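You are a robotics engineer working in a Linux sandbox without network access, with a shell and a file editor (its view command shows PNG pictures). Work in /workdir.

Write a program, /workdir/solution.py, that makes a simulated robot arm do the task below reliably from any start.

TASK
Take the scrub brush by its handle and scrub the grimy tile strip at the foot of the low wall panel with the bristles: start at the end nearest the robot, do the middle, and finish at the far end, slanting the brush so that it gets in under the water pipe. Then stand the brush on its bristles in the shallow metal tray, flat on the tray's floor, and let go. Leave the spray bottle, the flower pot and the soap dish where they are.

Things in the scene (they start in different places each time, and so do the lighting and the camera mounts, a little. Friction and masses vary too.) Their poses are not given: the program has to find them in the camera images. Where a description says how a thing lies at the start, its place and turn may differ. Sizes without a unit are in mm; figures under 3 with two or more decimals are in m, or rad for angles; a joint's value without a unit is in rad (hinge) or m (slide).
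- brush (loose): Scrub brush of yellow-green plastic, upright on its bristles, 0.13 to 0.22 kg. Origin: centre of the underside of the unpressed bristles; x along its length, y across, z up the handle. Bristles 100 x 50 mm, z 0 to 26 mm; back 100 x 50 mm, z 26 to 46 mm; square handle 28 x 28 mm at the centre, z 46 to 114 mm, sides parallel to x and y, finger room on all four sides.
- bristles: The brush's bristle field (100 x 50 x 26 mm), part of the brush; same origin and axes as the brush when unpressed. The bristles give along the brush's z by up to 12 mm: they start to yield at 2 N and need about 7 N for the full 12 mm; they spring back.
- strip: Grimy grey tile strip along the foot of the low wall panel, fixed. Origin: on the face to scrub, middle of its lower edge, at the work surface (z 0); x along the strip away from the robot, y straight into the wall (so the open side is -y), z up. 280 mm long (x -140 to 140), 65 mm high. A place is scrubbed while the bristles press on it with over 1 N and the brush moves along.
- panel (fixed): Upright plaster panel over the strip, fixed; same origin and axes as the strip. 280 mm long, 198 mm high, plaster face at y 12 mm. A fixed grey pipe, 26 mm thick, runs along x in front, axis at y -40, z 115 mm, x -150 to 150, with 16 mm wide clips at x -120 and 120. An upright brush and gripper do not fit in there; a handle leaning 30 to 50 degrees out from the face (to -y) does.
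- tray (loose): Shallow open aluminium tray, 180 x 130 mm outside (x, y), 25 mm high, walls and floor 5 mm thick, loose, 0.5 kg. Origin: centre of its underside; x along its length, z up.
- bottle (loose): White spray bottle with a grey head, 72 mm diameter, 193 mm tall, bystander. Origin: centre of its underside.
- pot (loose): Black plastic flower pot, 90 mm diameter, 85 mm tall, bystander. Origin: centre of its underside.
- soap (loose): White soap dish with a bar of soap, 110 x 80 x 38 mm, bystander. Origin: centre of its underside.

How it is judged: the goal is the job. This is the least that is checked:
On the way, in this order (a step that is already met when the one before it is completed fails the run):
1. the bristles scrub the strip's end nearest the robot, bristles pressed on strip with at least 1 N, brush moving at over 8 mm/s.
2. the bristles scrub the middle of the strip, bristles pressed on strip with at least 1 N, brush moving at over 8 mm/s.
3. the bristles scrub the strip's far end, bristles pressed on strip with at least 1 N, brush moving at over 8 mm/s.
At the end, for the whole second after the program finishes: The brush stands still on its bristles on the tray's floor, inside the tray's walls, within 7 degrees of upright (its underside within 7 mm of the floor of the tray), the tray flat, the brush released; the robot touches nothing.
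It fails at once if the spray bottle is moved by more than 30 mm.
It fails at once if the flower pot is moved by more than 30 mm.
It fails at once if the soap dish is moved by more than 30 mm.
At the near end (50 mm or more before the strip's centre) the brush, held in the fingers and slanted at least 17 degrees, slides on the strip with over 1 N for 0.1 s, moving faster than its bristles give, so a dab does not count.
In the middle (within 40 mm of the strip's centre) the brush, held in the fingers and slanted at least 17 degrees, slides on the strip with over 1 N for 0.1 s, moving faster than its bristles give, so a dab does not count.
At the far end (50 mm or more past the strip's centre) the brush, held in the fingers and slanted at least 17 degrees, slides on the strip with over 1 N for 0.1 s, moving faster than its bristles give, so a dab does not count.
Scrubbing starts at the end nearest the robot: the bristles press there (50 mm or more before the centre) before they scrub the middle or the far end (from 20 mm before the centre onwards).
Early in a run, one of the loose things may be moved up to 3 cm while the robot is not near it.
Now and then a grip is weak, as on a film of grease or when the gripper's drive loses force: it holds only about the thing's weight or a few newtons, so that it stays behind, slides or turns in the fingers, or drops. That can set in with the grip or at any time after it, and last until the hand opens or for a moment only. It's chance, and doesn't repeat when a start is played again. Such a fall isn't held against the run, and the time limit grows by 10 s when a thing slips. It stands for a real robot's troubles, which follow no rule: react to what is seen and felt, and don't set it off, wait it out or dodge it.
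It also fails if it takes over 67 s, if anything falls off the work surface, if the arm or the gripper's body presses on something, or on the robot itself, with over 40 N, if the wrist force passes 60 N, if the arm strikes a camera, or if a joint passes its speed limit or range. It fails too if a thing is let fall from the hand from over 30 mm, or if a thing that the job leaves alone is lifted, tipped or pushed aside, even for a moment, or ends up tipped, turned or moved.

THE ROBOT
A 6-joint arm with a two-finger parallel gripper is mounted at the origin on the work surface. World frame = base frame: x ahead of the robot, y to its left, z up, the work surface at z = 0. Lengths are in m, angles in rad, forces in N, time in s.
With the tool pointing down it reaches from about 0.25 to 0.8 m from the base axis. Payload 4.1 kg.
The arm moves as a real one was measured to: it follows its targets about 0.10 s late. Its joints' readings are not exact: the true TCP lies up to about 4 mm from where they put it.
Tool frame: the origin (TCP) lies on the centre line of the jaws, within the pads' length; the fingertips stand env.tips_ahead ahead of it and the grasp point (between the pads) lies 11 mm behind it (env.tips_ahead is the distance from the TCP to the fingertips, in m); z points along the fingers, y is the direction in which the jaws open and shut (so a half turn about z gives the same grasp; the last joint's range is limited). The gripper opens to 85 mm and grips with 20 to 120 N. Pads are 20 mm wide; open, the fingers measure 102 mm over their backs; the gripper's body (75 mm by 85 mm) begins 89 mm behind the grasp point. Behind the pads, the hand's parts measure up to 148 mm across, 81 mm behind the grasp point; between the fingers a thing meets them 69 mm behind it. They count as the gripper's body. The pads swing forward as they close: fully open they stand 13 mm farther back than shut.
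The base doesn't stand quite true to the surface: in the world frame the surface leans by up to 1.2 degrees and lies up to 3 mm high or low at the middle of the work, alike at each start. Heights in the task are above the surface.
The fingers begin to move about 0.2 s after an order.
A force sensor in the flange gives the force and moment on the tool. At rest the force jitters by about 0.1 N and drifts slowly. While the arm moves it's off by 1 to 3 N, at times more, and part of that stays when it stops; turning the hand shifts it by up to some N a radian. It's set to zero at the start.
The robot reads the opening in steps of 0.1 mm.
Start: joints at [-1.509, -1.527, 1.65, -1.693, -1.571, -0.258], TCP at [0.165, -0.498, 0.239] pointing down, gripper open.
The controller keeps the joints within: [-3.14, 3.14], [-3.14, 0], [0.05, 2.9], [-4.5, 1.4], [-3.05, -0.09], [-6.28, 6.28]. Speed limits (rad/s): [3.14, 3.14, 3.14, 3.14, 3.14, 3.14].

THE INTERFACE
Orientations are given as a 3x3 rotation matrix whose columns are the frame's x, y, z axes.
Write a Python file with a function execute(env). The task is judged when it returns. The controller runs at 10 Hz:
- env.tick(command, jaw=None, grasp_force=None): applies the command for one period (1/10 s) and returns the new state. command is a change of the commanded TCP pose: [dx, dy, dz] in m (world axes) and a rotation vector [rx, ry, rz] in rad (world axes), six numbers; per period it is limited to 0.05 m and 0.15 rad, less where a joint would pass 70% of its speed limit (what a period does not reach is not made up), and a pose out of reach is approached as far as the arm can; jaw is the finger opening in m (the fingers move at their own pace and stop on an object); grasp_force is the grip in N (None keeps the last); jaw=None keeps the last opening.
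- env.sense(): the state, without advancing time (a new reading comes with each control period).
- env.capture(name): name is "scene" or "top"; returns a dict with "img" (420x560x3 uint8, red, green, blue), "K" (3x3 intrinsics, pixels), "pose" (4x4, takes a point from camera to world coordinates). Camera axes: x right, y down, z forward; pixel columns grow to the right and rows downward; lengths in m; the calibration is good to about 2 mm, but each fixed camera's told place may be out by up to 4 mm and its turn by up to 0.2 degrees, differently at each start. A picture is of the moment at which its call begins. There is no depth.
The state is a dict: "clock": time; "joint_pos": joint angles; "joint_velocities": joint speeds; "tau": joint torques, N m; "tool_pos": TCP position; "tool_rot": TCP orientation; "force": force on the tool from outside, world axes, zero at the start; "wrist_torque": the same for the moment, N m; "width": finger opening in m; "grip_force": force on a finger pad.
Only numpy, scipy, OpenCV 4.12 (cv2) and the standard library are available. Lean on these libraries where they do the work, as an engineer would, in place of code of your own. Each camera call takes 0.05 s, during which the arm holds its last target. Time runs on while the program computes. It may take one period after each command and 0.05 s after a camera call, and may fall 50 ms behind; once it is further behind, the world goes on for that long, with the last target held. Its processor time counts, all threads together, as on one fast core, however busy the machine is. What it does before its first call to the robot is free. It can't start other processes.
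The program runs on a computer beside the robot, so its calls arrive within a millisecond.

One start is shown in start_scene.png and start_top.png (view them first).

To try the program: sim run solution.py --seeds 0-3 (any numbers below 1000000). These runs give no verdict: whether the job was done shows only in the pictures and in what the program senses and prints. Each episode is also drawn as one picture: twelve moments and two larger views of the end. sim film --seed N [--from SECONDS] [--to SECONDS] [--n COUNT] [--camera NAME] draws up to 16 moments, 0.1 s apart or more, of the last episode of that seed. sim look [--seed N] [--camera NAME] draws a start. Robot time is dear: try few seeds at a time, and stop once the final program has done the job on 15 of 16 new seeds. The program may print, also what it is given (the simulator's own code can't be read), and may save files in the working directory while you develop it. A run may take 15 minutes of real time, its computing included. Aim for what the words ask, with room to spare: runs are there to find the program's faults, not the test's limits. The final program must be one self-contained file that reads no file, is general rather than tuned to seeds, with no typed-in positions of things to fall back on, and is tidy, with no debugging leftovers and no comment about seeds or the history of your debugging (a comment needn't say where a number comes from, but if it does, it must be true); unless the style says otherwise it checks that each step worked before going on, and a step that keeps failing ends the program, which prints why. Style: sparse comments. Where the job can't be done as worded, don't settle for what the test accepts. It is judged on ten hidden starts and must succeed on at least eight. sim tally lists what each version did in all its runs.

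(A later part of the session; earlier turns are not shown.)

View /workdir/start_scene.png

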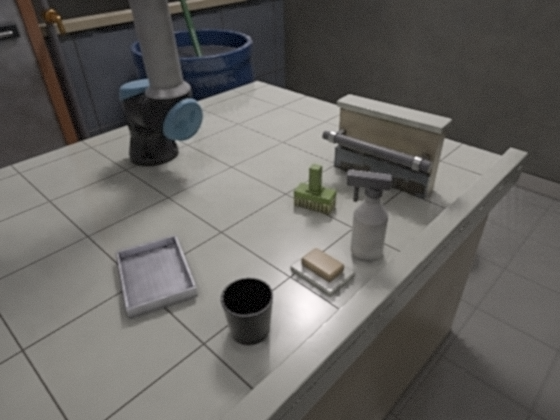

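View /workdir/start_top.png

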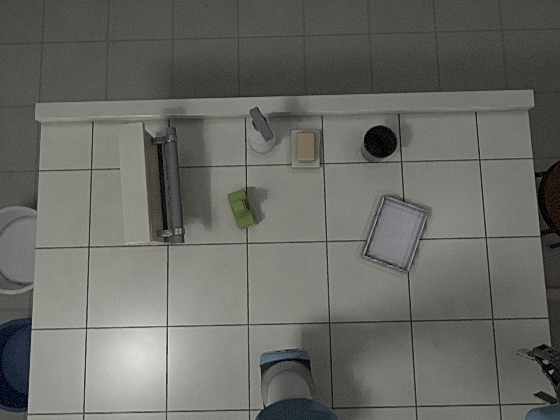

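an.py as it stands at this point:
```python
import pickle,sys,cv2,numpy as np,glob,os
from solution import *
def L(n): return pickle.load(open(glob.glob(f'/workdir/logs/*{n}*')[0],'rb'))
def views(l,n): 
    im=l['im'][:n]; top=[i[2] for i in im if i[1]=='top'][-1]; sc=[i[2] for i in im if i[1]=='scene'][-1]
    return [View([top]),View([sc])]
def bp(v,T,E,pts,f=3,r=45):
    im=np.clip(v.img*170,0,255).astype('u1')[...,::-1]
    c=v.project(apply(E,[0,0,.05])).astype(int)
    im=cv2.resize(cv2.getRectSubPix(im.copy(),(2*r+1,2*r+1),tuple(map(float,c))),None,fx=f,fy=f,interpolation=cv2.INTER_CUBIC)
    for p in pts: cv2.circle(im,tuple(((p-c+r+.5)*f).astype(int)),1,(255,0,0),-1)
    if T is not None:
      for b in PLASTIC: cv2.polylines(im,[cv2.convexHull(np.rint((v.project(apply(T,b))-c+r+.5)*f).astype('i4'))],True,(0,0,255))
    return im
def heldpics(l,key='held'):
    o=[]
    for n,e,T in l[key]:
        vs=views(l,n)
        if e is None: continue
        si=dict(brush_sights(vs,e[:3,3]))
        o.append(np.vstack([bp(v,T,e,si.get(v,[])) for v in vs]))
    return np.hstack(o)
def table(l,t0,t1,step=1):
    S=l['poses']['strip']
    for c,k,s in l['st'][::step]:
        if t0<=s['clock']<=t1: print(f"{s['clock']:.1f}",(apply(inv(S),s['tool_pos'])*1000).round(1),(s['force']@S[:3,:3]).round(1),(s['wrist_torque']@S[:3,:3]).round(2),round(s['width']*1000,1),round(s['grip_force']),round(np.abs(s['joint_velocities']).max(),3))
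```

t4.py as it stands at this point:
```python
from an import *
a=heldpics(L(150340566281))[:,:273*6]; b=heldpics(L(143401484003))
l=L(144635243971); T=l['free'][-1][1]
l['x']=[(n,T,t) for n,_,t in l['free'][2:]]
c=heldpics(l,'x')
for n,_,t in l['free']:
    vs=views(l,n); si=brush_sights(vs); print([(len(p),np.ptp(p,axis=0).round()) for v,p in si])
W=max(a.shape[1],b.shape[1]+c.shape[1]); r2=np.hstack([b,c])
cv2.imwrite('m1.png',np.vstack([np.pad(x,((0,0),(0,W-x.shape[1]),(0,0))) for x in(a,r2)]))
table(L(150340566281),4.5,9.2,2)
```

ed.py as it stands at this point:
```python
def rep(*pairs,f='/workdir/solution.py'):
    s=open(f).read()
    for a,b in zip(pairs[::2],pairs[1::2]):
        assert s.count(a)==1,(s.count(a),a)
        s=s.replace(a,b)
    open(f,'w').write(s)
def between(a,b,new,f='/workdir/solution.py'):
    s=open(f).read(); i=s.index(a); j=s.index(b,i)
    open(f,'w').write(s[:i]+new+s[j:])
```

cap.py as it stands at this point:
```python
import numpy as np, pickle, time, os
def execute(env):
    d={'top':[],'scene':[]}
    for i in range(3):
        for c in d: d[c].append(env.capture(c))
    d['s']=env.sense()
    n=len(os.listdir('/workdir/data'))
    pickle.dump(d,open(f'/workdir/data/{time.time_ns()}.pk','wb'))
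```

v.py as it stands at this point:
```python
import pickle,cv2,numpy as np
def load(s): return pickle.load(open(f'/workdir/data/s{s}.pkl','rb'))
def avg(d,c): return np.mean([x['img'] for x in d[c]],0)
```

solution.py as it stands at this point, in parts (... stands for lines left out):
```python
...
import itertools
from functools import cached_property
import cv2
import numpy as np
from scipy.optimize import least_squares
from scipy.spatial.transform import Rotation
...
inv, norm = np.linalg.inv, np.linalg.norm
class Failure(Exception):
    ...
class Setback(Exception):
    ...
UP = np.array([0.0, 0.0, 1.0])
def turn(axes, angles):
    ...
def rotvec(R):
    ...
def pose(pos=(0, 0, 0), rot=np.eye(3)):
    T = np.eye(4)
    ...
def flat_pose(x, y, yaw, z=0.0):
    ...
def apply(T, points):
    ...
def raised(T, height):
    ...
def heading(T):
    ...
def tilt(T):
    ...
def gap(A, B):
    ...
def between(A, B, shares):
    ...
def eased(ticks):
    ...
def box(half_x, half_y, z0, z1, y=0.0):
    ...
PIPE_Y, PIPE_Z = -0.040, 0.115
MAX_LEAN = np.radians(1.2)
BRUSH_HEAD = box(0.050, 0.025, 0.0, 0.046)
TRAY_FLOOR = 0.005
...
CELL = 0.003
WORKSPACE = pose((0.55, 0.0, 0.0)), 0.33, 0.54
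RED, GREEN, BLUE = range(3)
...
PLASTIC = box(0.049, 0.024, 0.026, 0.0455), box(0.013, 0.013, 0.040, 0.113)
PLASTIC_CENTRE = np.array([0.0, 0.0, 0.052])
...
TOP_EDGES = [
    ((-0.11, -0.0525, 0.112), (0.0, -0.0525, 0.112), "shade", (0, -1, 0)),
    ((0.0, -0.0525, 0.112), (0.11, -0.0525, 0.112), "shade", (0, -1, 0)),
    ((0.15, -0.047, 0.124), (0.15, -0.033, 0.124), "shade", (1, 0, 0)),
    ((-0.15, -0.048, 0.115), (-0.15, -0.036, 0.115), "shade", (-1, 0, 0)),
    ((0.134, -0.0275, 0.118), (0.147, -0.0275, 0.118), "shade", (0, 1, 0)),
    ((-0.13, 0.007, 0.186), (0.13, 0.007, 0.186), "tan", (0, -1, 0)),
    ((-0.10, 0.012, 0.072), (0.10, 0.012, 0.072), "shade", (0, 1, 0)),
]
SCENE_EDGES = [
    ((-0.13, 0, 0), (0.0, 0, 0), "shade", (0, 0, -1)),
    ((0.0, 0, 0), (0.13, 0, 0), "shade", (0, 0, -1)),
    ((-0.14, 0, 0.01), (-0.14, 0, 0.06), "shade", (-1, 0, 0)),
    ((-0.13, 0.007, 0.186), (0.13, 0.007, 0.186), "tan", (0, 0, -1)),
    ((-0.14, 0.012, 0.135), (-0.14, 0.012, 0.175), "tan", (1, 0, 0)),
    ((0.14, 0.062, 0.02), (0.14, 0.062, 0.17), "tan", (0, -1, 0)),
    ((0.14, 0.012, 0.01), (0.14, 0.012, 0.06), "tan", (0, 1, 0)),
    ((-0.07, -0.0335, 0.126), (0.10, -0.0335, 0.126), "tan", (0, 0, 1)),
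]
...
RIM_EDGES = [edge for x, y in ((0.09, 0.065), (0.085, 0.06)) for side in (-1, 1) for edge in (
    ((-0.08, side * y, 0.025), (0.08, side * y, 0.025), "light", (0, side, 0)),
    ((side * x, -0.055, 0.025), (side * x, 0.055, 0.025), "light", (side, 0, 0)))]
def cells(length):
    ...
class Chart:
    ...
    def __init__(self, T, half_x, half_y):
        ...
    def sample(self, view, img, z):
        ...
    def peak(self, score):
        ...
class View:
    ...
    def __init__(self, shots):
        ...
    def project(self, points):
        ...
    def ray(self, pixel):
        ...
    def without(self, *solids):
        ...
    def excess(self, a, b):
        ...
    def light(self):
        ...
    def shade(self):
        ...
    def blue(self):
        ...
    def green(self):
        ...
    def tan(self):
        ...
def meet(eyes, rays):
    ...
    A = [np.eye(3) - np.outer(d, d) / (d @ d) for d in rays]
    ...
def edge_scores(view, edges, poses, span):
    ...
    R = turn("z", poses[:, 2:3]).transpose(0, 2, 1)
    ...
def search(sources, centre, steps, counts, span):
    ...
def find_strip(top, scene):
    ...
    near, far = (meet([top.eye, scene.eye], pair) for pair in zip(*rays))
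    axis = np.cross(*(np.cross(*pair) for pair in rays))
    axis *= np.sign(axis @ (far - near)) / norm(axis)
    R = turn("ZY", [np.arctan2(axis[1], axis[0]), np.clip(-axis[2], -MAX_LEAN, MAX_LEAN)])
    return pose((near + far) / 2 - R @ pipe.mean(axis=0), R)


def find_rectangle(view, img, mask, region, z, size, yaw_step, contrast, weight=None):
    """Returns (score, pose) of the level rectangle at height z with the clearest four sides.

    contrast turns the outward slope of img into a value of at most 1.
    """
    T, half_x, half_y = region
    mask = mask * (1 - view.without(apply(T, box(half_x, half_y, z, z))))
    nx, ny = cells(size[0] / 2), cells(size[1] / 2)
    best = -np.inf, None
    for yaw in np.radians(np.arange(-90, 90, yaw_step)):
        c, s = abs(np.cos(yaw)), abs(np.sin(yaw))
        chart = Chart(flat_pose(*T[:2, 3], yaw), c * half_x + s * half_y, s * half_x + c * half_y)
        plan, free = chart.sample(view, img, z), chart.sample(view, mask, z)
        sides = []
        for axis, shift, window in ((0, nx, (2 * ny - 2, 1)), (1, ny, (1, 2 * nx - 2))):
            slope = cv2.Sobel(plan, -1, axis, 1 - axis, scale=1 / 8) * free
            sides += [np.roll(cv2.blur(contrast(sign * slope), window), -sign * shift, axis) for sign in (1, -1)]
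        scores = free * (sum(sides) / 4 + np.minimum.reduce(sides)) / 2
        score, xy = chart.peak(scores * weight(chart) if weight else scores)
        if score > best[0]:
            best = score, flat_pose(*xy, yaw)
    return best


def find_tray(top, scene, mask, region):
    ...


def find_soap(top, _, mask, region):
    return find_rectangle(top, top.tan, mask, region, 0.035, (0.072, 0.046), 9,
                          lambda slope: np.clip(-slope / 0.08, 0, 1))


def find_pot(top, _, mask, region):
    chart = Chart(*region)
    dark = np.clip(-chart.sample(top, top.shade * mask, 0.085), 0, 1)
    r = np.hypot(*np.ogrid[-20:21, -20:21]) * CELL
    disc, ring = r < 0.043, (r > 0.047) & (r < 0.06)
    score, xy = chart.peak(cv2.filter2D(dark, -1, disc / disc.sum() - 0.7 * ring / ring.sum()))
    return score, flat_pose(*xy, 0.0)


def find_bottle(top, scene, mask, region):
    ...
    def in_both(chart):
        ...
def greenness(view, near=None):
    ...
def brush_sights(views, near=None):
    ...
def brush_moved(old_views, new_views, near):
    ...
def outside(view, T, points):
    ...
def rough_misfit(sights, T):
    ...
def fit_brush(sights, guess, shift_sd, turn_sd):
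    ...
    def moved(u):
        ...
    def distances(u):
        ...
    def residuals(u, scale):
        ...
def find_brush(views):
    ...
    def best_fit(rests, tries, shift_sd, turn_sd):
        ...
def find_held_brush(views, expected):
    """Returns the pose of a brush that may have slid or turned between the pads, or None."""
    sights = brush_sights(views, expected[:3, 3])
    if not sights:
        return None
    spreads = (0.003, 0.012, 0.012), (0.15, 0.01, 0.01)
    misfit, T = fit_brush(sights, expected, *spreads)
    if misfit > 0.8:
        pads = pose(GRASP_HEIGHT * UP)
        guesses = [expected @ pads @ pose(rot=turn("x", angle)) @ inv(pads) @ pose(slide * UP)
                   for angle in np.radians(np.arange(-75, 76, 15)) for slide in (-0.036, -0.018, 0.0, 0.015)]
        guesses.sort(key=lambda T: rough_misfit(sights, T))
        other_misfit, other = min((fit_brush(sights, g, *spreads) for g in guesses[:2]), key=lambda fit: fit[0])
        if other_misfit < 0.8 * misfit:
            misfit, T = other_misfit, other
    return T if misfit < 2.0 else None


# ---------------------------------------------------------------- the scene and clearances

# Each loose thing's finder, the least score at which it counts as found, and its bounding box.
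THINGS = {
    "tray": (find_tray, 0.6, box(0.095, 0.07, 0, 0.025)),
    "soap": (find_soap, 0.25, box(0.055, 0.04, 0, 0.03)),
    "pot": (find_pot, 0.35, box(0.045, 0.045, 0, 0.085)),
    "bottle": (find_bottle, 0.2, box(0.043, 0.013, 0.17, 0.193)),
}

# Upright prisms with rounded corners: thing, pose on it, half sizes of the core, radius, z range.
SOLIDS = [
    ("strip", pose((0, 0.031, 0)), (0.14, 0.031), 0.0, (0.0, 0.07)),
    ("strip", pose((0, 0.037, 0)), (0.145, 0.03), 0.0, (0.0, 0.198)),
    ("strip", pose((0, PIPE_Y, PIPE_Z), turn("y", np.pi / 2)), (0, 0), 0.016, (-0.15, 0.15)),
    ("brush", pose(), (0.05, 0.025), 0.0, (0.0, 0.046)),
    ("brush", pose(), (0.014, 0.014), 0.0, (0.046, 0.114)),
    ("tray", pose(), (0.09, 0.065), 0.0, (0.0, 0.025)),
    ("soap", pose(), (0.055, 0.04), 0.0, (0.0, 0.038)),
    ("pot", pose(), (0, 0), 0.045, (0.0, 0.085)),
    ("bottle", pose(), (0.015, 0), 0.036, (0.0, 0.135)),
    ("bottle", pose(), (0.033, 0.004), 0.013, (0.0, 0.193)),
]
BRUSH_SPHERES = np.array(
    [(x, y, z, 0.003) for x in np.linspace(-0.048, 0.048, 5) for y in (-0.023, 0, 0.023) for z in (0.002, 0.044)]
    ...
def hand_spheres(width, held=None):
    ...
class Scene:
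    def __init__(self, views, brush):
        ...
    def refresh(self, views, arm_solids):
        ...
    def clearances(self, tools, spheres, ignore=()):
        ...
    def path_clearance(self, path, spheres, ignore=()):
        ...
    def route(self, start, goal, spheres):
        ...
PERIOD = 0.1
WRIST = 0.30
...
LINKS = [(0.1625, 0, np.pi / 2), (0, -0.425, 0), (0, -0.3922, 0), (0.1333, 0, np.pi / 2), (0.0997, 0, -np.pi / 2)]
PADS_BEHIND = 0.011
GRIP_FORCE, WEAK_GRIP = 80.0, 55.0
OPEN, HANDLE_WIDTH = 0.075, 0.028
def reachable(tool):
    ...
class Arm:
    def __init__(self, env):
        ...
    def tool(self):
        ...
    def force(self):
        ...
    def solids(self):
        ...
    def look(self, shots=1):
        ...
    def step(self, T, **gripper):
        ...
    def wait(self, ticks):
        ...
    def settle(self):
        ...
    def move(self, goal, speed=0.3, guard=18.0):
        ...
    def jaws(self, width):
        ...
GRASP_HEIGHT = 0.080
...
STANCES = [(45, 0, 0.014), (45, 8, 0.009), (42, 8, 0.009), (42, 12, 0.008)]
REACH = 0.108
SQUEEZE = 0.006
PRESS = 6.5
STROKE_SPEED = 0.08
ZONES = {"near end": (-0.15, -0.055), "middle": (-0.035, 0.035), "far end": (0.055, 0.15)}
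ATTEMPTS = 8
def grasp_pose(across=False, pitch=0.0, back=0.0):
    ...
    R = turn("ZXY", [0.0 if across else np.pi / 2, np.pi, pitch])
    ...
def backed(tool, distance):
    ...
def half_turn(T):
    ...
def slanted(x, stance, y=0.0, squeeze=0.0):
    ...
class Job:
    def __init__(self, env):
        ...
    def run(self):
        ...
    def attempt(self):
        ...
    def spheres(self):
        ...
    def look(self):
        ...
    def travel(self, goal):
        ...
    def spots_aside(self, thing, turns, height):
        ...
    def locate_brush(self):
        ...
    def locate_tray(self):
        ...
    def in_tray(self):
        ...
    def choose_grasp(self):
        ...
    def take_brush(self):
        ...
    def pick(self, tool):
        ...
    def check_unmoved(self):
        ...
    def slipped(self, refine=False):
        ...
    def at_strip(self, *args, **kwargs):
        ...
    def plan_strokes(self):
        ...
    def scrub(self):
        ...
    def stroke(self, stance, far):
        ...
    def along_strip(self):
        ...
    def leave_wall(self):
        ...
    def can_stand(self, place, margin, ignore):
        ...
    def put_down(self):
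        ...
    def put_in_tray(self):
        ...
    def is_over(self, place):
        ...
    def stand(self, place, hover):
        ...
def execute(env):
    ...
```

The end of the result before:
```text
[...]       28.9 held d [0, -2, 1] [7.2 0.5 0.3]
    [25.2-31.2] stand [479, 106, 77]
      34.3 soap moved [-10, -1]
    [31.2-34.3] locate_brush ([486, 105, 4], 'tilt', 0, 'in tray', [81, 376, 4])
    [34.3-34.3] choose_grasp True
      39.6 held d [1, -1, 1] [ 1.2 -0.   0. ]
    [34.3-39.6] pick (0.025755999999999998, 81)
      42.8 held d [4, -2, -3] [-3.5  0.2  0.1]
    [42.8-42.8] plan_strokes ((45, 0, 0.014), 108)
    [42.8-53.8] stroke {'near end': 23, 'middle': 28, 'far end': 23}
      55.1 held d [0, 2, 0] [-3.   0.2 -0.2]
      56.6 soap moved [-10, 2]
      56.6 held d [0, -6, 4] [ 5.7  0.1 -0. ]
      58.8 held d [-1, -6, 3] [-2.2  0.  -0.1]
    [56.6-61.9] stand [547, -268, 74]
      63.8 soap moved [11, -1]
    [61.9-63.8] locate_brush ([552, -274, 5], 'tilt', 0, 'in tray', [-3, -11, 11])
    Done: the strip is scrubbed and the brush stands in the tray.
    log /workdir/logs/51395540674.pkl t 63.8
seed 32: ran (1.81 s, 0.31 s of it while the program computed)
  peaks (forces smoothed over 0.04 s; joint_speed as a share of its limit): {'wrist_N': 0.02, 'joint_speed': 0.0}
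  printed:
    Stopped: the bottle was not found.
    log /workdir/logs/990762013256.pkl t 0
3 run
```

```bash
cd /workdir; cat > t4.py <<'E'
from an import *
l=L(990762013256); vs=[View([i[2] for i in l['im'] if i[1]==c]) for c in('top','scene')]
S=find_strip(*vs); print(find_bottle(*vs,vs[0].without(),WORKSPACE))
g=lambda x:np.dstack([x]*3)
r1=np.hstack([vs[0].img[...,::-1]*170,vs[1].img[...,::-1]*170,g(vs[0].blue*2000+60)])
l=L(51395540674); n=l['free'][2][0]; a,b=views(l,n),views(l,n+2); T=l['free'][2][1]
print([(int(np.sum((greenness(n_,T[:3,3])>1.5)&~(greenness(o,T[:3,3])>.7))),int((greenness(n_,T[:3,3])>1.5).sum())) for o,n_ in zip(a,b)])
r2=np.hstack([a[0].img[...,::-1]*170,b[0].img[...,::-1]*170,b[1].img[...,::-1]*170])
x=np.hstack([heldpics(l,'free')[:,273*2:273*5],heldpics(l)[:,273*2:273*5]]); x=np.pad(x,((0,0),(0,1680-x.shape[1]),(0,0)))
cv2.imwrite('m1.png',np.clip(np.vstack([r1,r2,x]),0,255).astype('u1'))
print([(e[0],round(e[1],1),round(e[2],1)) for e in l['ev']])
E
python3 t4.py
```

View /workdir/m1.png

```bash
cd /workdir; sim film --seed 31 --from 12 --to 43 --n 16 --camera scene; cp $(ls -t pics/part* | head -1) m2.png
```

View /workdir/m2.png

```text
(0.7830886244773865, array([[ 1.   ,  0.   ,  0.   ,  0.718],
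       [ 0.   ,  1.   ,  0.   , -0.219],
       [ 0.   ,  0.   ,  1.   ,  0.   ],
       [ 0.   ,  0.   ,  0.   ,  1.   ]]))
[(45, 560), (0, 625)]
[('locate_brush', 0, 2.4), ('choose_grasp', 2.4, 2.4), ('pick', 2.4, 6.8), ('plan_strokes', 9.4, 9.4), ('locate_brush', 13.4, 16.2), ('choose_grasp', 16.2, 16.2), ('locate_brush', 18.1, 20.2), ('choose_grasp', 20.2, 20.2), ('pick', 20.2, 25.2), ('stand', 25.2, 31.2), ('locate_brush', 31.2, 34.3), ('choose_grasp', 34.3, 34.3), ('pick', 34.3, 39.6), ('plan_strokes', 42.8, 42.8), ('stroke', 42.8, 53.8), ('leave_wall', 53.8, 55.1), ('stand', 56.6, 61.9), ('locate_brush', 61.9, 63.8)]
```

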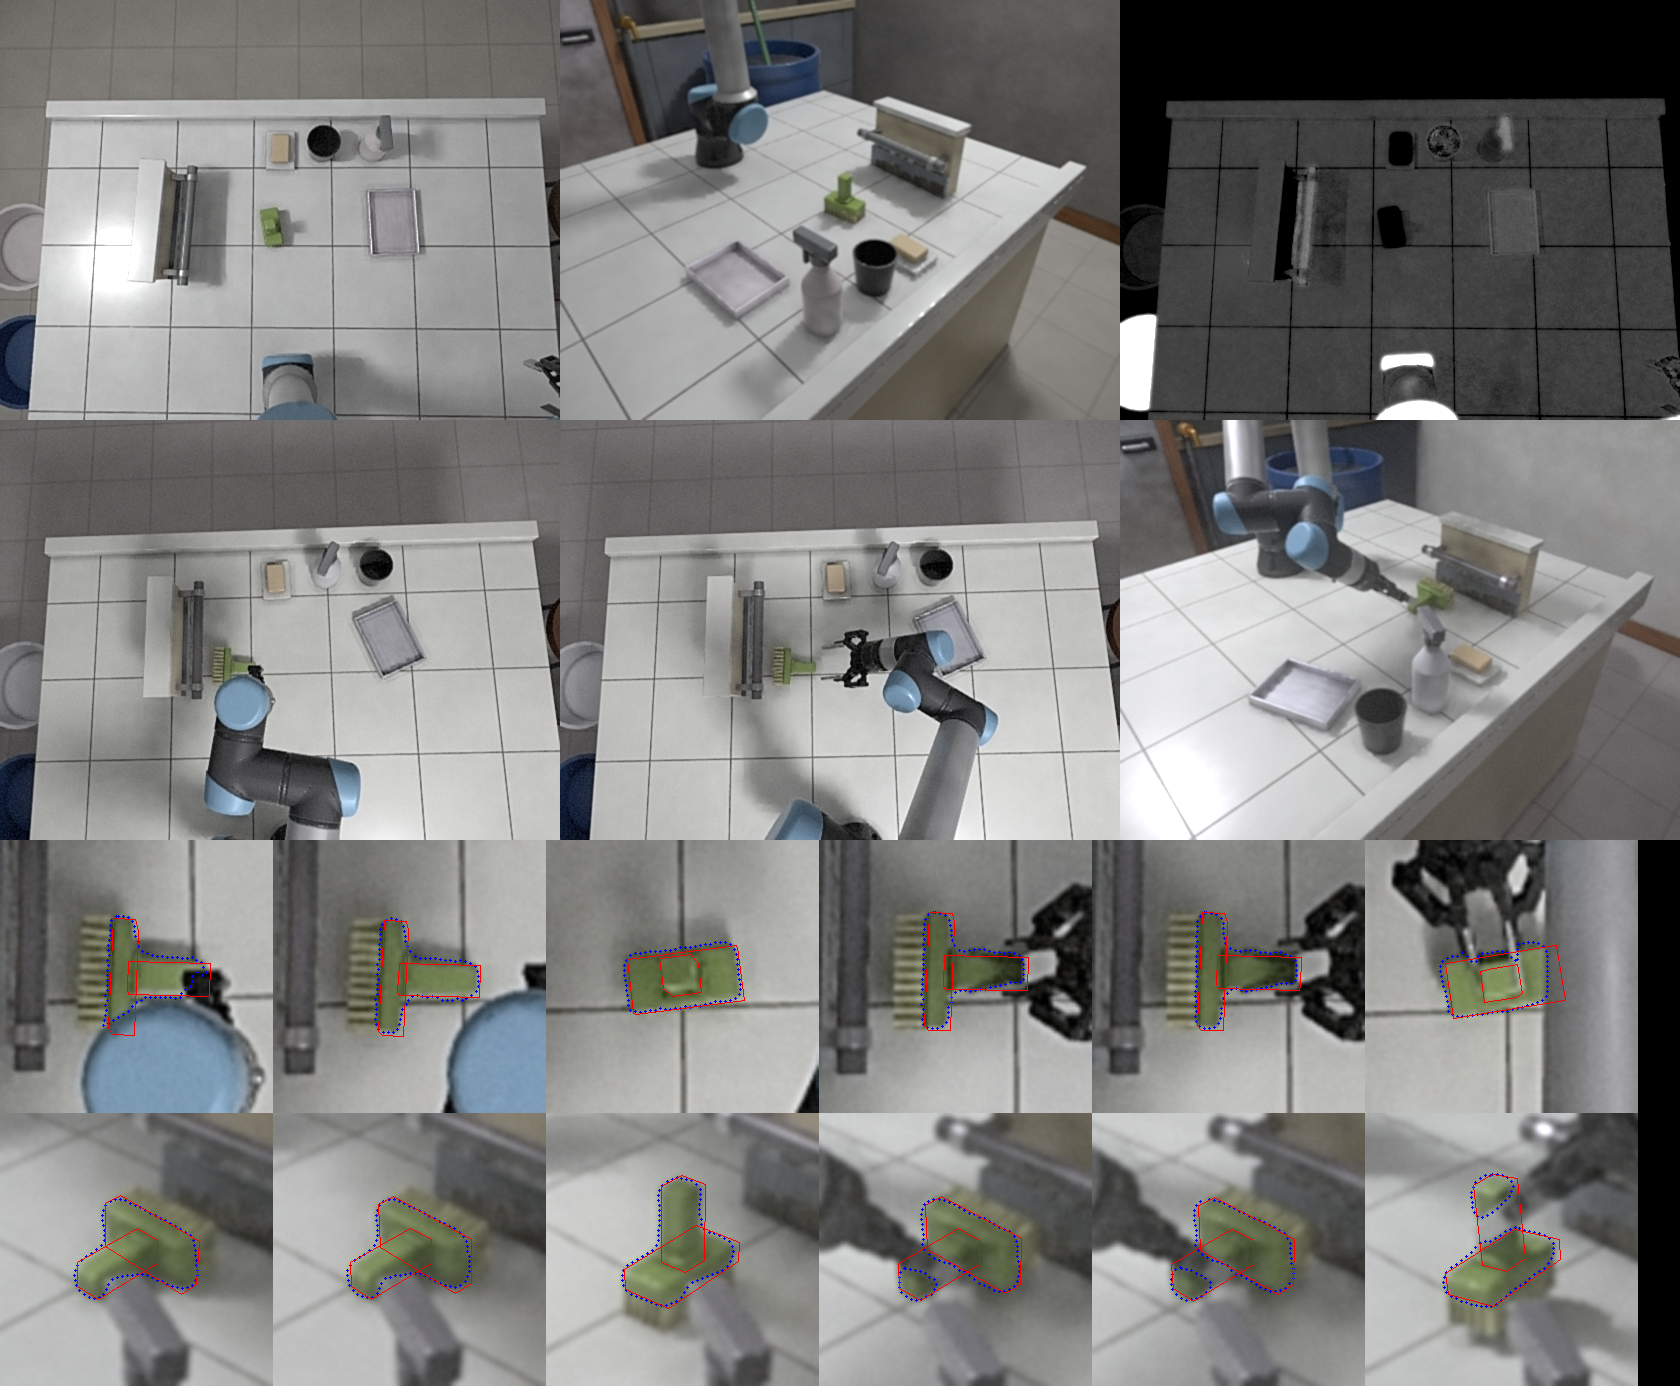

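```text
picture: /workdir/pics/part_4_31.png
```

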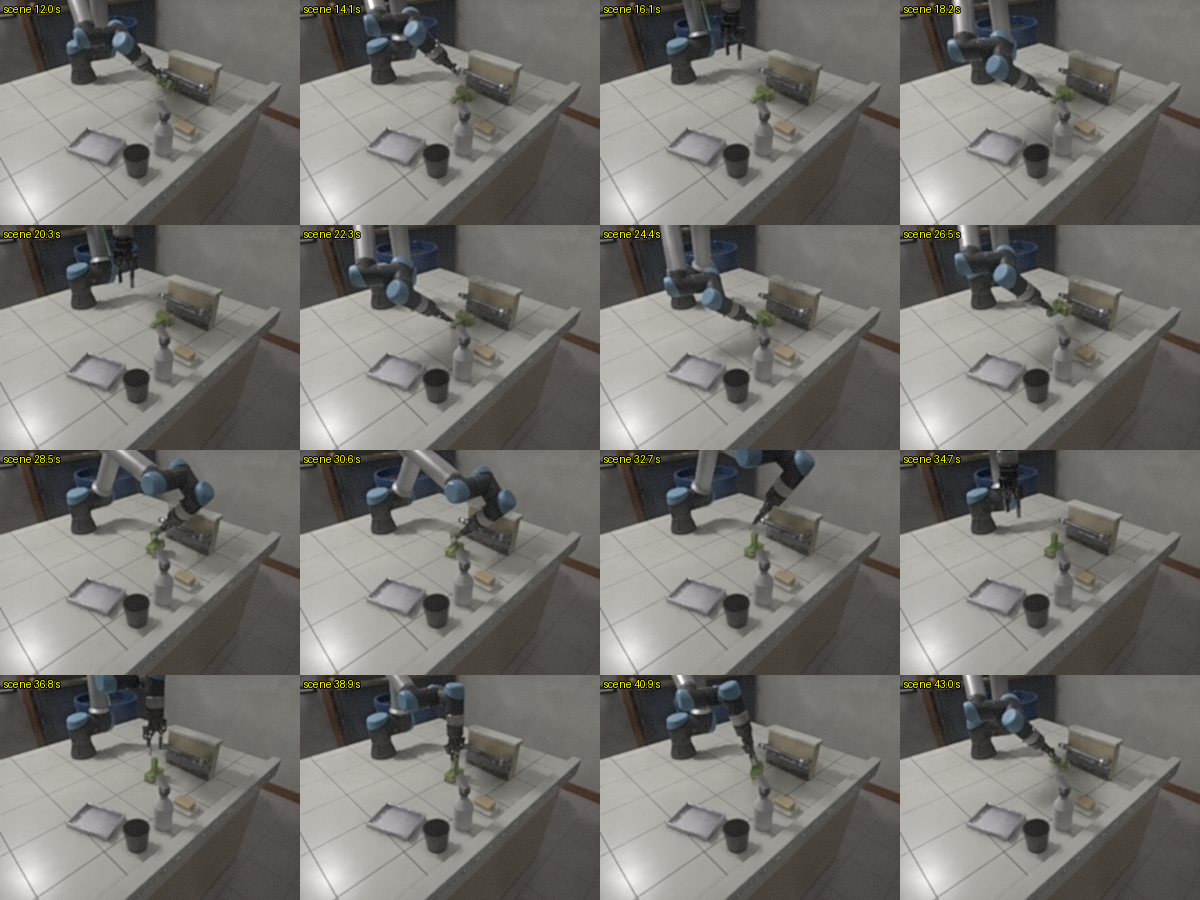

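```bash
cd /workdir; cat > t4.py <<'E'
from an import *
l=L(990762013256); vs=[View([i[2] for i in l['im'] if i[1]==c]) for c in('top','scene')]
strip=find_strip(*vs); brush=find_brush(vs)
known=[apply(strip, box(0.155, 0.065, 0, 0.125, 0.007)), apply(strip, box(0.15, 0.036, 0, 0.2, 0.037))]+[apply(brush, solid * 1.15) for solid in PLASTIC]
for name,(find,least,b) in THINGS.items():
    s,T=find(*vs,vs[0].without(*known),WORKSPACE); print(name,s,T[:3,3],heading(T)); known.append(apply(T,b))
cv2.imwrite('m1.png',np.clip(vs[0].img[...,::-1]*170*(.5+.5*vs[0].without(*known))[...,None],0,255).astype('u1'))
E
python3 t4.py
```

View /workdir/m1.png

```text
tray 0.7346725463867188 [ 0.757   -0.183    0.00175] -1.5707963267948963
soap 0.619171679019928 [0.72637191 0.03587597 0.        ] -0.15707963267948966
pot 0.5391085743904114 [ 0.73  -0.069  0.   ] 0.0
bottle 0.07239270210266113 [ 0.44246968 -0.2570106   0.        ] -1.413716694115407
```

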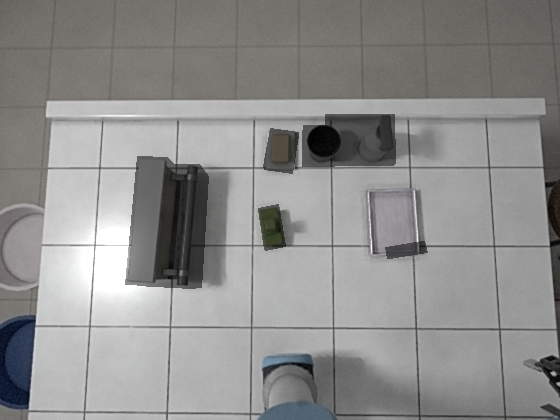

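```bash
cd /workdir; python3 - <<'E'
from ed import *
between('def find_rectangle','def find_pot','''def side_scores(plan, free, size, contrast):
    """For a rectangle centred on each cell, the mean over each side of contrast(outward slope)."""
    nx, ny = cells(size[0] / 2), cells(size[1] / 2)
    sides = []
    for axis, shift, window in ((0, nx, (2 * ny - 2, 1)), (1, ny, (1, 2 * nx - 2))):
        slope = cv2.Sobel(plan, -1, axis, 1 - axis, scale=1 / 8) * free
        sides += [np.roll(cv2.blur(contrast(sign * slope), window), -sign * shift, axis) for sign in (1, -1)]
    return sides


def find_rectangle(view, img, mask, region, z, size, yaw_step, contrast, weight=None):
    """Returns (score, pose) of the level rectangle at height z with the clearest four sides."""
    T, half_x, half_y = region
    mask = mask * (1 - view.without(apply(T, box(half_x, half_y, z, z))))
    best = -np.inf, None
    for yaw in np.radians(np.arange(-90, 90, yaw_step)):
        c, s = abs(np.cos(yaw)), abs(np.sin(yaw))
        chart = Chart(flat_pose(*T[:2, 3], yaw), c * half_x + s * half_y, s * half_x + c * half_y)
        free = chart.sample(view, mask, z)
        sides = side_scores(chart.sample(view, img, z), free, size, contrast)
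        scores = free * (sum(sides) / 4 + np.minimum.reduce(sides)) / 2
        score, xy = chart.peak(scores * weight(chart) if weight else scores)
        if score > best[0]:
            best = score, flat_pose(*xy, yaw)
    return best


def find_tray(top, scene, mask, region):
    """Searches for the rim in both views and then refines it; the noisy height counts half."""
    size = 0.174, 0.124

    def contrast(slope, full=0.06):
        return cv2.blur(np.minimum(np.abs(slope) / full, 1), (3, 3))

    def in_scene(chart):
        return sum(side_scores(chart.sample(scene, scene.light, 0.018), 1, size, lambda s: contrast(s, 0.02))) / 4

    score, rough = find_rectangle(top, top.light, mask, region, 0.02, size, 6, contrast, in_scene)
    fit, _ = search([(top, RIM_EDGES), (scene, RIM_EDGES)], [*rough[:2, 3], heading(rough), 0],
                    (0.003, 0.003, 0.035, 0.0035), (5, 5, 2, 3), 1.0)
    return score, flat_pose(*fit[:3], z=fit[3] / 2)


def find_soap(top, _, mask, region):
    return find_rectangle(top, top.tan, mask, region, 0.035, (0.072, 0.046), 9,
                          lambda slope: np.clip(-slope / 0.08, 0, 1))


''')
rep('''    "tray": (find_tray, 0.6, box(0.095, 0.07, 0, 0.025)),
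''','','''0.17, 0.193)),
''','''0.17, 0.193)),
    "tray": (find_tray, 0.45, box(0.09, 0.065, 0, 0.025)),
''')
E
sim run cap.py --seeds 100-149 | tail -1; cd data; i=30; for f in $(ls *.pk|sort); do mv $f s$i.pkl; i=$((i+1)); done; cd ..
cat > t8.py <<'E'
from an import *
from v import load
from multiprocessing import Pool
def one(s):
    if s<80: d=load(s); vs=[View(d['top'][:2]),View(d['scene'][:2])]
    else: l=L(990762013256); vs=[View([i[2] for i in l['im'] if i[1]==c]) for c in('top','scene')]
    strip=find_strip(*vs); brush=find_brush(vs)
    known=[apply(strip, box(0.155, 0.065, 0, 0.125, 0.007)), apply(strip, box(0.15, 0.036, 0, 0.2, 0.037))]+[apply(brush, solid * 1.15) for solid in PLASTIC]
    im=np.clip(vs[0].img[...,::-1]*170,0,255).astype('u1'); txt=f'{s} tilt{np.degrees(tilt(brush)):.0f} '; P={}
    for name,(find,least,b) in THINGS.items():
        sc,T=find(*vs,vs[0].without(*known),WORKSPACE); known.append(apply(T,b)); P[name]=T
        s2,_=find(*vs,vs[0].without(*known,apply(T,b*[1.3,1.3,1])),WORKSPACE); txt+=f'{name} {sc:.2f}/{s2:.2f} '
        cv2.polylines(im,[cv2.convexHull(np.rint(vs[0].project(known[-1])).astype('i4'))],True,(0,0,255))
    cv2.polylines(im,[cv2.convexHull(np.rint(vs[0].project(apply(strip,box(.15,.013,.115,.115,-.04)))).astype('i4'))],True,(0,255,255))
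    J=Job.__new__(Job); J.scene=Scene.__new__(Scene); J.scene.floor=0; J.scene.poses=dict(P,strip=strip); J.brush=brush
    class A: holding=True
    J.arm=A; 
    try: tool,ok=J.choose_grasp()
    except Setback: ok='NONE'
    J.held=inv(half_turn(grasp_pose())); st,far=J.plan_strokes()
    return txt+f'{ok} {st[:2]} {far*1000:.0f} {reachable(J.at_strip(-REACH,st,-.05))}',cv2.resize(im[90:330,100:470],None,fx=.6,fy=.6,interpolation=cv2.INTER_AREA)
r=Pool(4).map(one,range(81))
for t,_ in r: print(t)
cv2.imwrite('m1.png',np.vstack([np.hstack([x[1] for x in r[i:i+9]]) for i in range(0,81,9)]))
E
OMP_NUM_THREADS=1 python3 t8.py
```

View /workdir/m1.png

```text
50 run
0 tilt0 soap 0.56/0.16 pot 0.82/0.31 bottle 0.94/0.17 tray 0.66/0.30 True (45, 0) 108 True
1 tilt0 soap 0.53/0.09 pot 0.84/0.28 bottle 0.96/0.13 tray 0.86/0.21 True (45, 0) 108 True
2 tilt0 soap 0.62/0.11 pot 0.80/0.25 bottle 0.42/0.14 tray 0.78/0.22 True (45, 0) 108 True
3 tilt0 soap 0.48/0.10 pot 0.82/0.25 bottle 0.88/0.09 tray 0.87/0.27 True (45, 0) 108 True
4 tilt0 soap 0.65/0.10 pot 0.89/0.33 bottle 0.63/0.21 tray 0.84/0.31 True (45, 0) 108 True
5 tilt0 soap 0.61/0.10 pot 0.84/0.26 bottle 0.89/0.10 tray 0.82/0.26 True (45, 0) 104 True
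6 tilt0 soap 0.52/0.11 pot 0.82/0.46 bottle 0.95/0.27 tray 0.74/0.22 True (45, 0) 108 True
7 tilt0 soap 0.59/0.14 pot 0.91/0.49 bottle 0.73/0.12 tray 0.80/0.27 True (45, 0) 108 True
8 tilt0 soap 0.62/0.08 pot 0.77/0.33 bottle 0.22/0.03 tray 0.87/0.28 True (42, 12) 88 True
9 tilt0 soap 0.52/0.09 pot 0.75/0.23 bottle 0.75/0.13 tray 0.85/0.24 True (45, 0) 108 True
10 tilt0 soap 0.59/0.10 pot 0.86/0.33 bottle 0.29/0.16 tray 0.73/0.27 True (45, 0) 108 True
11 tilt0 soap 0.61/0.10 pot 0.78/0.28 bottle 0.97/0.08 tray 0.71/0.24 True (42, 12) 100 True
12 tilt0 soap 0.64/0.08 pot 0.84/0.24 bottle 0.85/0.07 tray 0.73/0.33 True (45, 0) 108 True
13 tilt0 soap 0.55/0.09 pot 0.79/0.27 bottle 0.63/0.14 tray 0.79/0.22 True (45, 0) 108 True
14 tilt0 soap 0.55/0.09 pot 0.85/0.27 bottle 0.48/0.17 tray 0.83/0.22 True (45, 0) 108 True
15 tilt0 soap 0.46/0.10 pot 0.82/0.21 bottle 0.61/0.05 tray 0.82/0.25 True (45, 0) 108 True
16 tilt0 soap 0.54/0.12 pot 0.82/0.31 bottle 0.76/0.08 tray 0.86/0.22 True (45, 0) 108 True
17 tilt0 soap 0.60/0.15 pot 0.81/0.27 bottle 0.28/0.20 tray 0.72/0.26 True (45, 0) 108 True
18 tilt0 soap 0.71/0.07 pot 0.71/0.30 bottle 0.68/0.13 tray 0.74/0.24 True (45, 0) 108 True
19 tilt0 soap 0.53/0.11 pot 0.76/0.31 bottle 0.80/0.04 tray 0.73/0.19 True (45, 0) 108 True
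20 tilt0 soap 0.57/0.10 pot 0.90/0.25 bottle 0.76/0.07 tray 0.78/0.26 True (45, 0) 108 True
21 tilt0 soap 0.47/0.13 pot 0.74/0.22 bottle 0.55/0.08 tray 0.74/0.27 True (42, 12) 20 True
22 tilt0 soap 0.52/0.14 pot 0.87/0.34 bottle 0.70/0.22 tray 0.87/0.28 True (45, 0) 108 True
23 tilt0 soap 0.59/0.08 pot 0.88/0.24 bottle 0.90/0.18 tray 0.66/0.25 True (45, 0) 108 True
24 tilt0 soap 0.47/0.09 pot 0.73/0.24 bottle 0.14/0.08 tray 0.84/0.30 True (45, 0) 108 True
25 tilt0 soap 0.42/0.09 pot 0.64/0.24 bottle 0.75/0.15 tray 0.83/0.25 True (42, 12) 96 True
26 tilt0 soap 0.66/0.12 pot 0.82/0.31 bottle 0.55/0.10 tray 0.75/0.23 True (45, 0) 108 True
27 tilt0 soap 0.59/0.10 pot 0.82/0.23 bottle 0.66/0.16 tray 0.83/0.26 True (45, 0) 108 True
28 tilt0 soap 0.50/0.07 pot 0.79/0.23 bottle 0.65/0.16 tray 0.73/0.23 True (45, 0) 108 True
29 tilt0 soap 0.56/0.15 pot 0.77/0.26 bottle 0.63/0.24 tray 0.78/0.31 True (45, 0) 108 True
30 tilt0 soap 0.57/0.07 pot 0.79/0.33 bottle 0.72/0.24 tray 0.73/0.26 True (45, 0) 108 True
31 tilt0 soap 0.62/0.11 pot 0.87/0.34 bottle 0.76/0.10 tray 0.86/0.23 True (45, 0) 108 True
32 tilt0 soap 0.52/0.09 pot 0.73/0.27 bottle 0.68/0.08 tray 0.84/0.24 False (42, 12) 52 True
33 tilt0 soap 0.67/0.12 pot 0.73/0.31 bottle 0.70/0.16 tray 0.79/0.26 True (45, 0) 96 True
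34 tilt0 soap 0.60/0.11 pot 0.80/0.36 bottle 0.48/0.12 tray 0.76/0.25 True (45, 0) 108 True
35 tilt0 soap 0.55/0.12 pot 0.81/0.25 bottle 0.67/0.16 tray 0.84/0.25 True (45, 0) 108 True
36 tilt0 soap 0.65/0.08 pot 0.87/0.34 bottle 0.89/0.18 tray 0.81/0.26 True (45, 0) 108 True
37 tilt0 soap 0.44/0.11 pot 0.83/0.22 bottle 0.78/0.07 tray 0.76/0.24 True (45, 0) 108 True
38 tilt0 soap 0.57/0.08 pot 0.76/0.22 bottle 0.46/0.10 tray 0.81/0.23 True (42, 12) -4 True
39 tilt0 soap 0.51/0.11 pot 0.90/0.28 bottle 0.86/0.13 tray 0.83/0.22 True (42, 12) 80 True
40 tilt0 soap 0.61/0.10 pot 0.82/0.40 bottle 0.48/0.05 tray 0.78/0.26 True (45, 0) 108 True
41 tilt0 soap 0.59/0.09 pot 0.88/0.40 bottle 0.75/0.29 tray 0.84/0.27 False (45, 0) 108 True
42 tilt0 soap 0.54/0.10 pot 0.79/0.22 bottle 0.82/0.20 tray 0.67/0.35 True (45, 0) 108 True
43 tilt0 soap 0.60/0.09 pot 0.78/0.26 bottle 0.46/0.06 tray 0.71/0.23 True (45, 0) 108 True
44 tilt1 soap 0.54/0.06 pot 0.79/0.25 bottle 0.73/0.15 tray 0.83/0.26 True (45, 0) 108 True
45 tilt0 soap 0.58/0.07 pot 0.84/0.30 bottle 0.32/0.15 tray 0.74/0.22 True (45, 0) 108 True
46 tilt0 soap 0.56/0.08 pot 0.79/0.33 bottle 0.23/0.15 tray 0.72/0.23 True (45, 0) 108 True
47 tilt0 soap 0.52/0.09 pot 0.82/0.26 bottle 0.24/0.19 tray 0.85/0.26 True (45, 0) 108 True
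48 tilt0 soap 0.52/0.11 pot 0.89/0.31 bottle 0.84/0.13 tray 0.79/0.30 True (45, 0) 108 True
49 tilt0 soap 0.58/0.09 pot 0.86/0.30 bottle 0.83/0.15 tray 0.77/0.20 True (45, 0) 108 True
50 tilt0 soap 0.54/0.12 pot 0.91/0.26 bottle 0.72/0.07 tray 0.78/0.23 True (45, 0) 108 True
51 tilt0 soap 0.59/0.10 pot 0.82/0.18 bottle 0.62/0.09 tray 0.71/0.28 True (45, 0) 108 True
52 tilt0 soap 0.57/0.10 pot 0.81/0.19 bottle 0.68/0.09 tray 0.79/0.26 True (42, 12) 84 True
53 tilt0 soap 0.60/0.07 pot 0.86/0.25 bottle 0.65/0.07 tray 0.89/0.33 True (45, 0) 108 True
54 tilt0 soap 0.63/0.08 pot 0.82/0.27 bottle 0.28/0.10 tray 0.82/0.23 True (45, 0) 108 True
55 tilt0 soap 0.58/0.08 pot 0.83/0.32 bottle 0.70/0.15 tray 0.77/0.22 True (45, 0) 108 True
56 tilt0 soap 0.57/0.10 pot 0.87/0.22 bottle 0.80/0.12 tray 0.90/0.25 True (45, 0) 108 True
57 tilt0 soap 0.51/0.11 pot 0.86/0.20 bottle 0.48/0.17 tray 0.78/0.22 True (42, 12) 40 True
58 tilt0 soap 0.59/0.12 pot 0.89/0.25 bottle 0.82/0.07 tray 0.75/0.25 True (45, 0) 108 True
59 tilt0 soap 0.63/0.07 pot 0.91/0.27 bottle 0.78/0.23 tray 0.84/0.21 True (45, 0) 108 True
60 tilt0 soap 0.56/0.11 pot 0.76/0.22 bottle 0.56/0.23 tray 0.86/0.20 True (45, 0) 108 True
61 tilt0 soap 0.64/0.09 pot 0.92/0.21 bottle 0.90/0.11 tray 0.79/0.25 True (45, 0) 108 True
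62 tilt0 soap 0.56/0.11 pot 0.86/0.20 bottle 0.92/0.12 tray 0.87/0.25 True (45, 0) 108 True
63 tilt0 soap 0.62/0.08 pot 0.86/0.21 bottle 0.84/0.08 tray 0.81/0.22 True (45, 0) 108 True
64 tilt0 soap 0.61/0.10 pot 0.79/0.22 bottle 0.93/0.13 tray 0.81/0.23 True (42, 8) 92 True
65 tilt0 soap 0.59/0.10 pot 0.86/0.33 bottle 0.55/0.16 tray 0.82/0.21 True (45, 0) 108 True
66 tilt0 soap 0.59/0.12 pot 0.76/0.24 bottle 0.70/0.12 tray 0.77/0.28 True (45, 0) 108 True
67 tilt0 soap 0.57/0.10 pot 0.83/0.22 bottle 0.40/0.13 tray 0.75/0.32 True (42, 12) 88 True
68 tilt0 soap 0.51/0.09 pot 0.76/0.18 bottle 0.76/0.16 tray 0.81/0.23 True (45, 0) 108 True
69 tilt0 soap 0.62/0.11 pot 0.77/0.21 bottle 0.52/0.05 tray 0.85/0.27 True (45, 0) 108 True
70 tilt0 soap 0.55/0.09 pot 0.76/0.22 bottle 0.79/0.21 tray 0.66/0.24 True (45, 0) 108 True
71 tilt0 soap 0.54/0.11 pot 0.87/0.35 bottle 0.98/0.20 tray 0.73/0.28 True (45, 0) 108 True
72 tilt0 soap 0.62/0.09 pot 0.85/0.29 bottle 0.76/0.22 tray 0.80/0.21 True (45, 0) 108 True
73 tilt0 soap 0.54/0.10 pot 0.84/0.28 bottle 0.46/0.04 tray 0.81/0.23 True (45, 0) 108 True
74 tilt0 soap 0.47/0.13 pot 0.82/0.25 bottle 0.96/0.08 tray 0.86/0.21 True (45, 0) 108 True
75 tilt0 soap 0.61/0.10 pot 0.83/0.30 bottle 0.82/0.16 tray 0.71/0.24 True (45, 0) 108 True
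76 tilt0 soap 0.56/0.11 pot 0.78/0.21 bottle 0.22/0.12 tray 0.82/0.23 True (42, 12) 0 True
77 tilt0 soap 0.51/0.12 pot 0.79/0.22 bottle 0.92/0.13 tray 0.86/0.22 True (45, 0) 108 True
78 tilt0 soap 0.56/0.09 pot 0.82/0.32 bottle 0.80/0.14 tray 0.83/0.18 True (42, 12) -24 True
79 tilt0 soap 0.50/0.14 pot 0.79/0.24 bottle 0.84/0.11 tray 0.85/0.30 True (45, 0) 108 True
80 tilt0 soap 0.62/0.11 pot 0.86/0.22 bottle 0.78/0.07 tray 0.64/0.27 True (45, 0) 108 True
```

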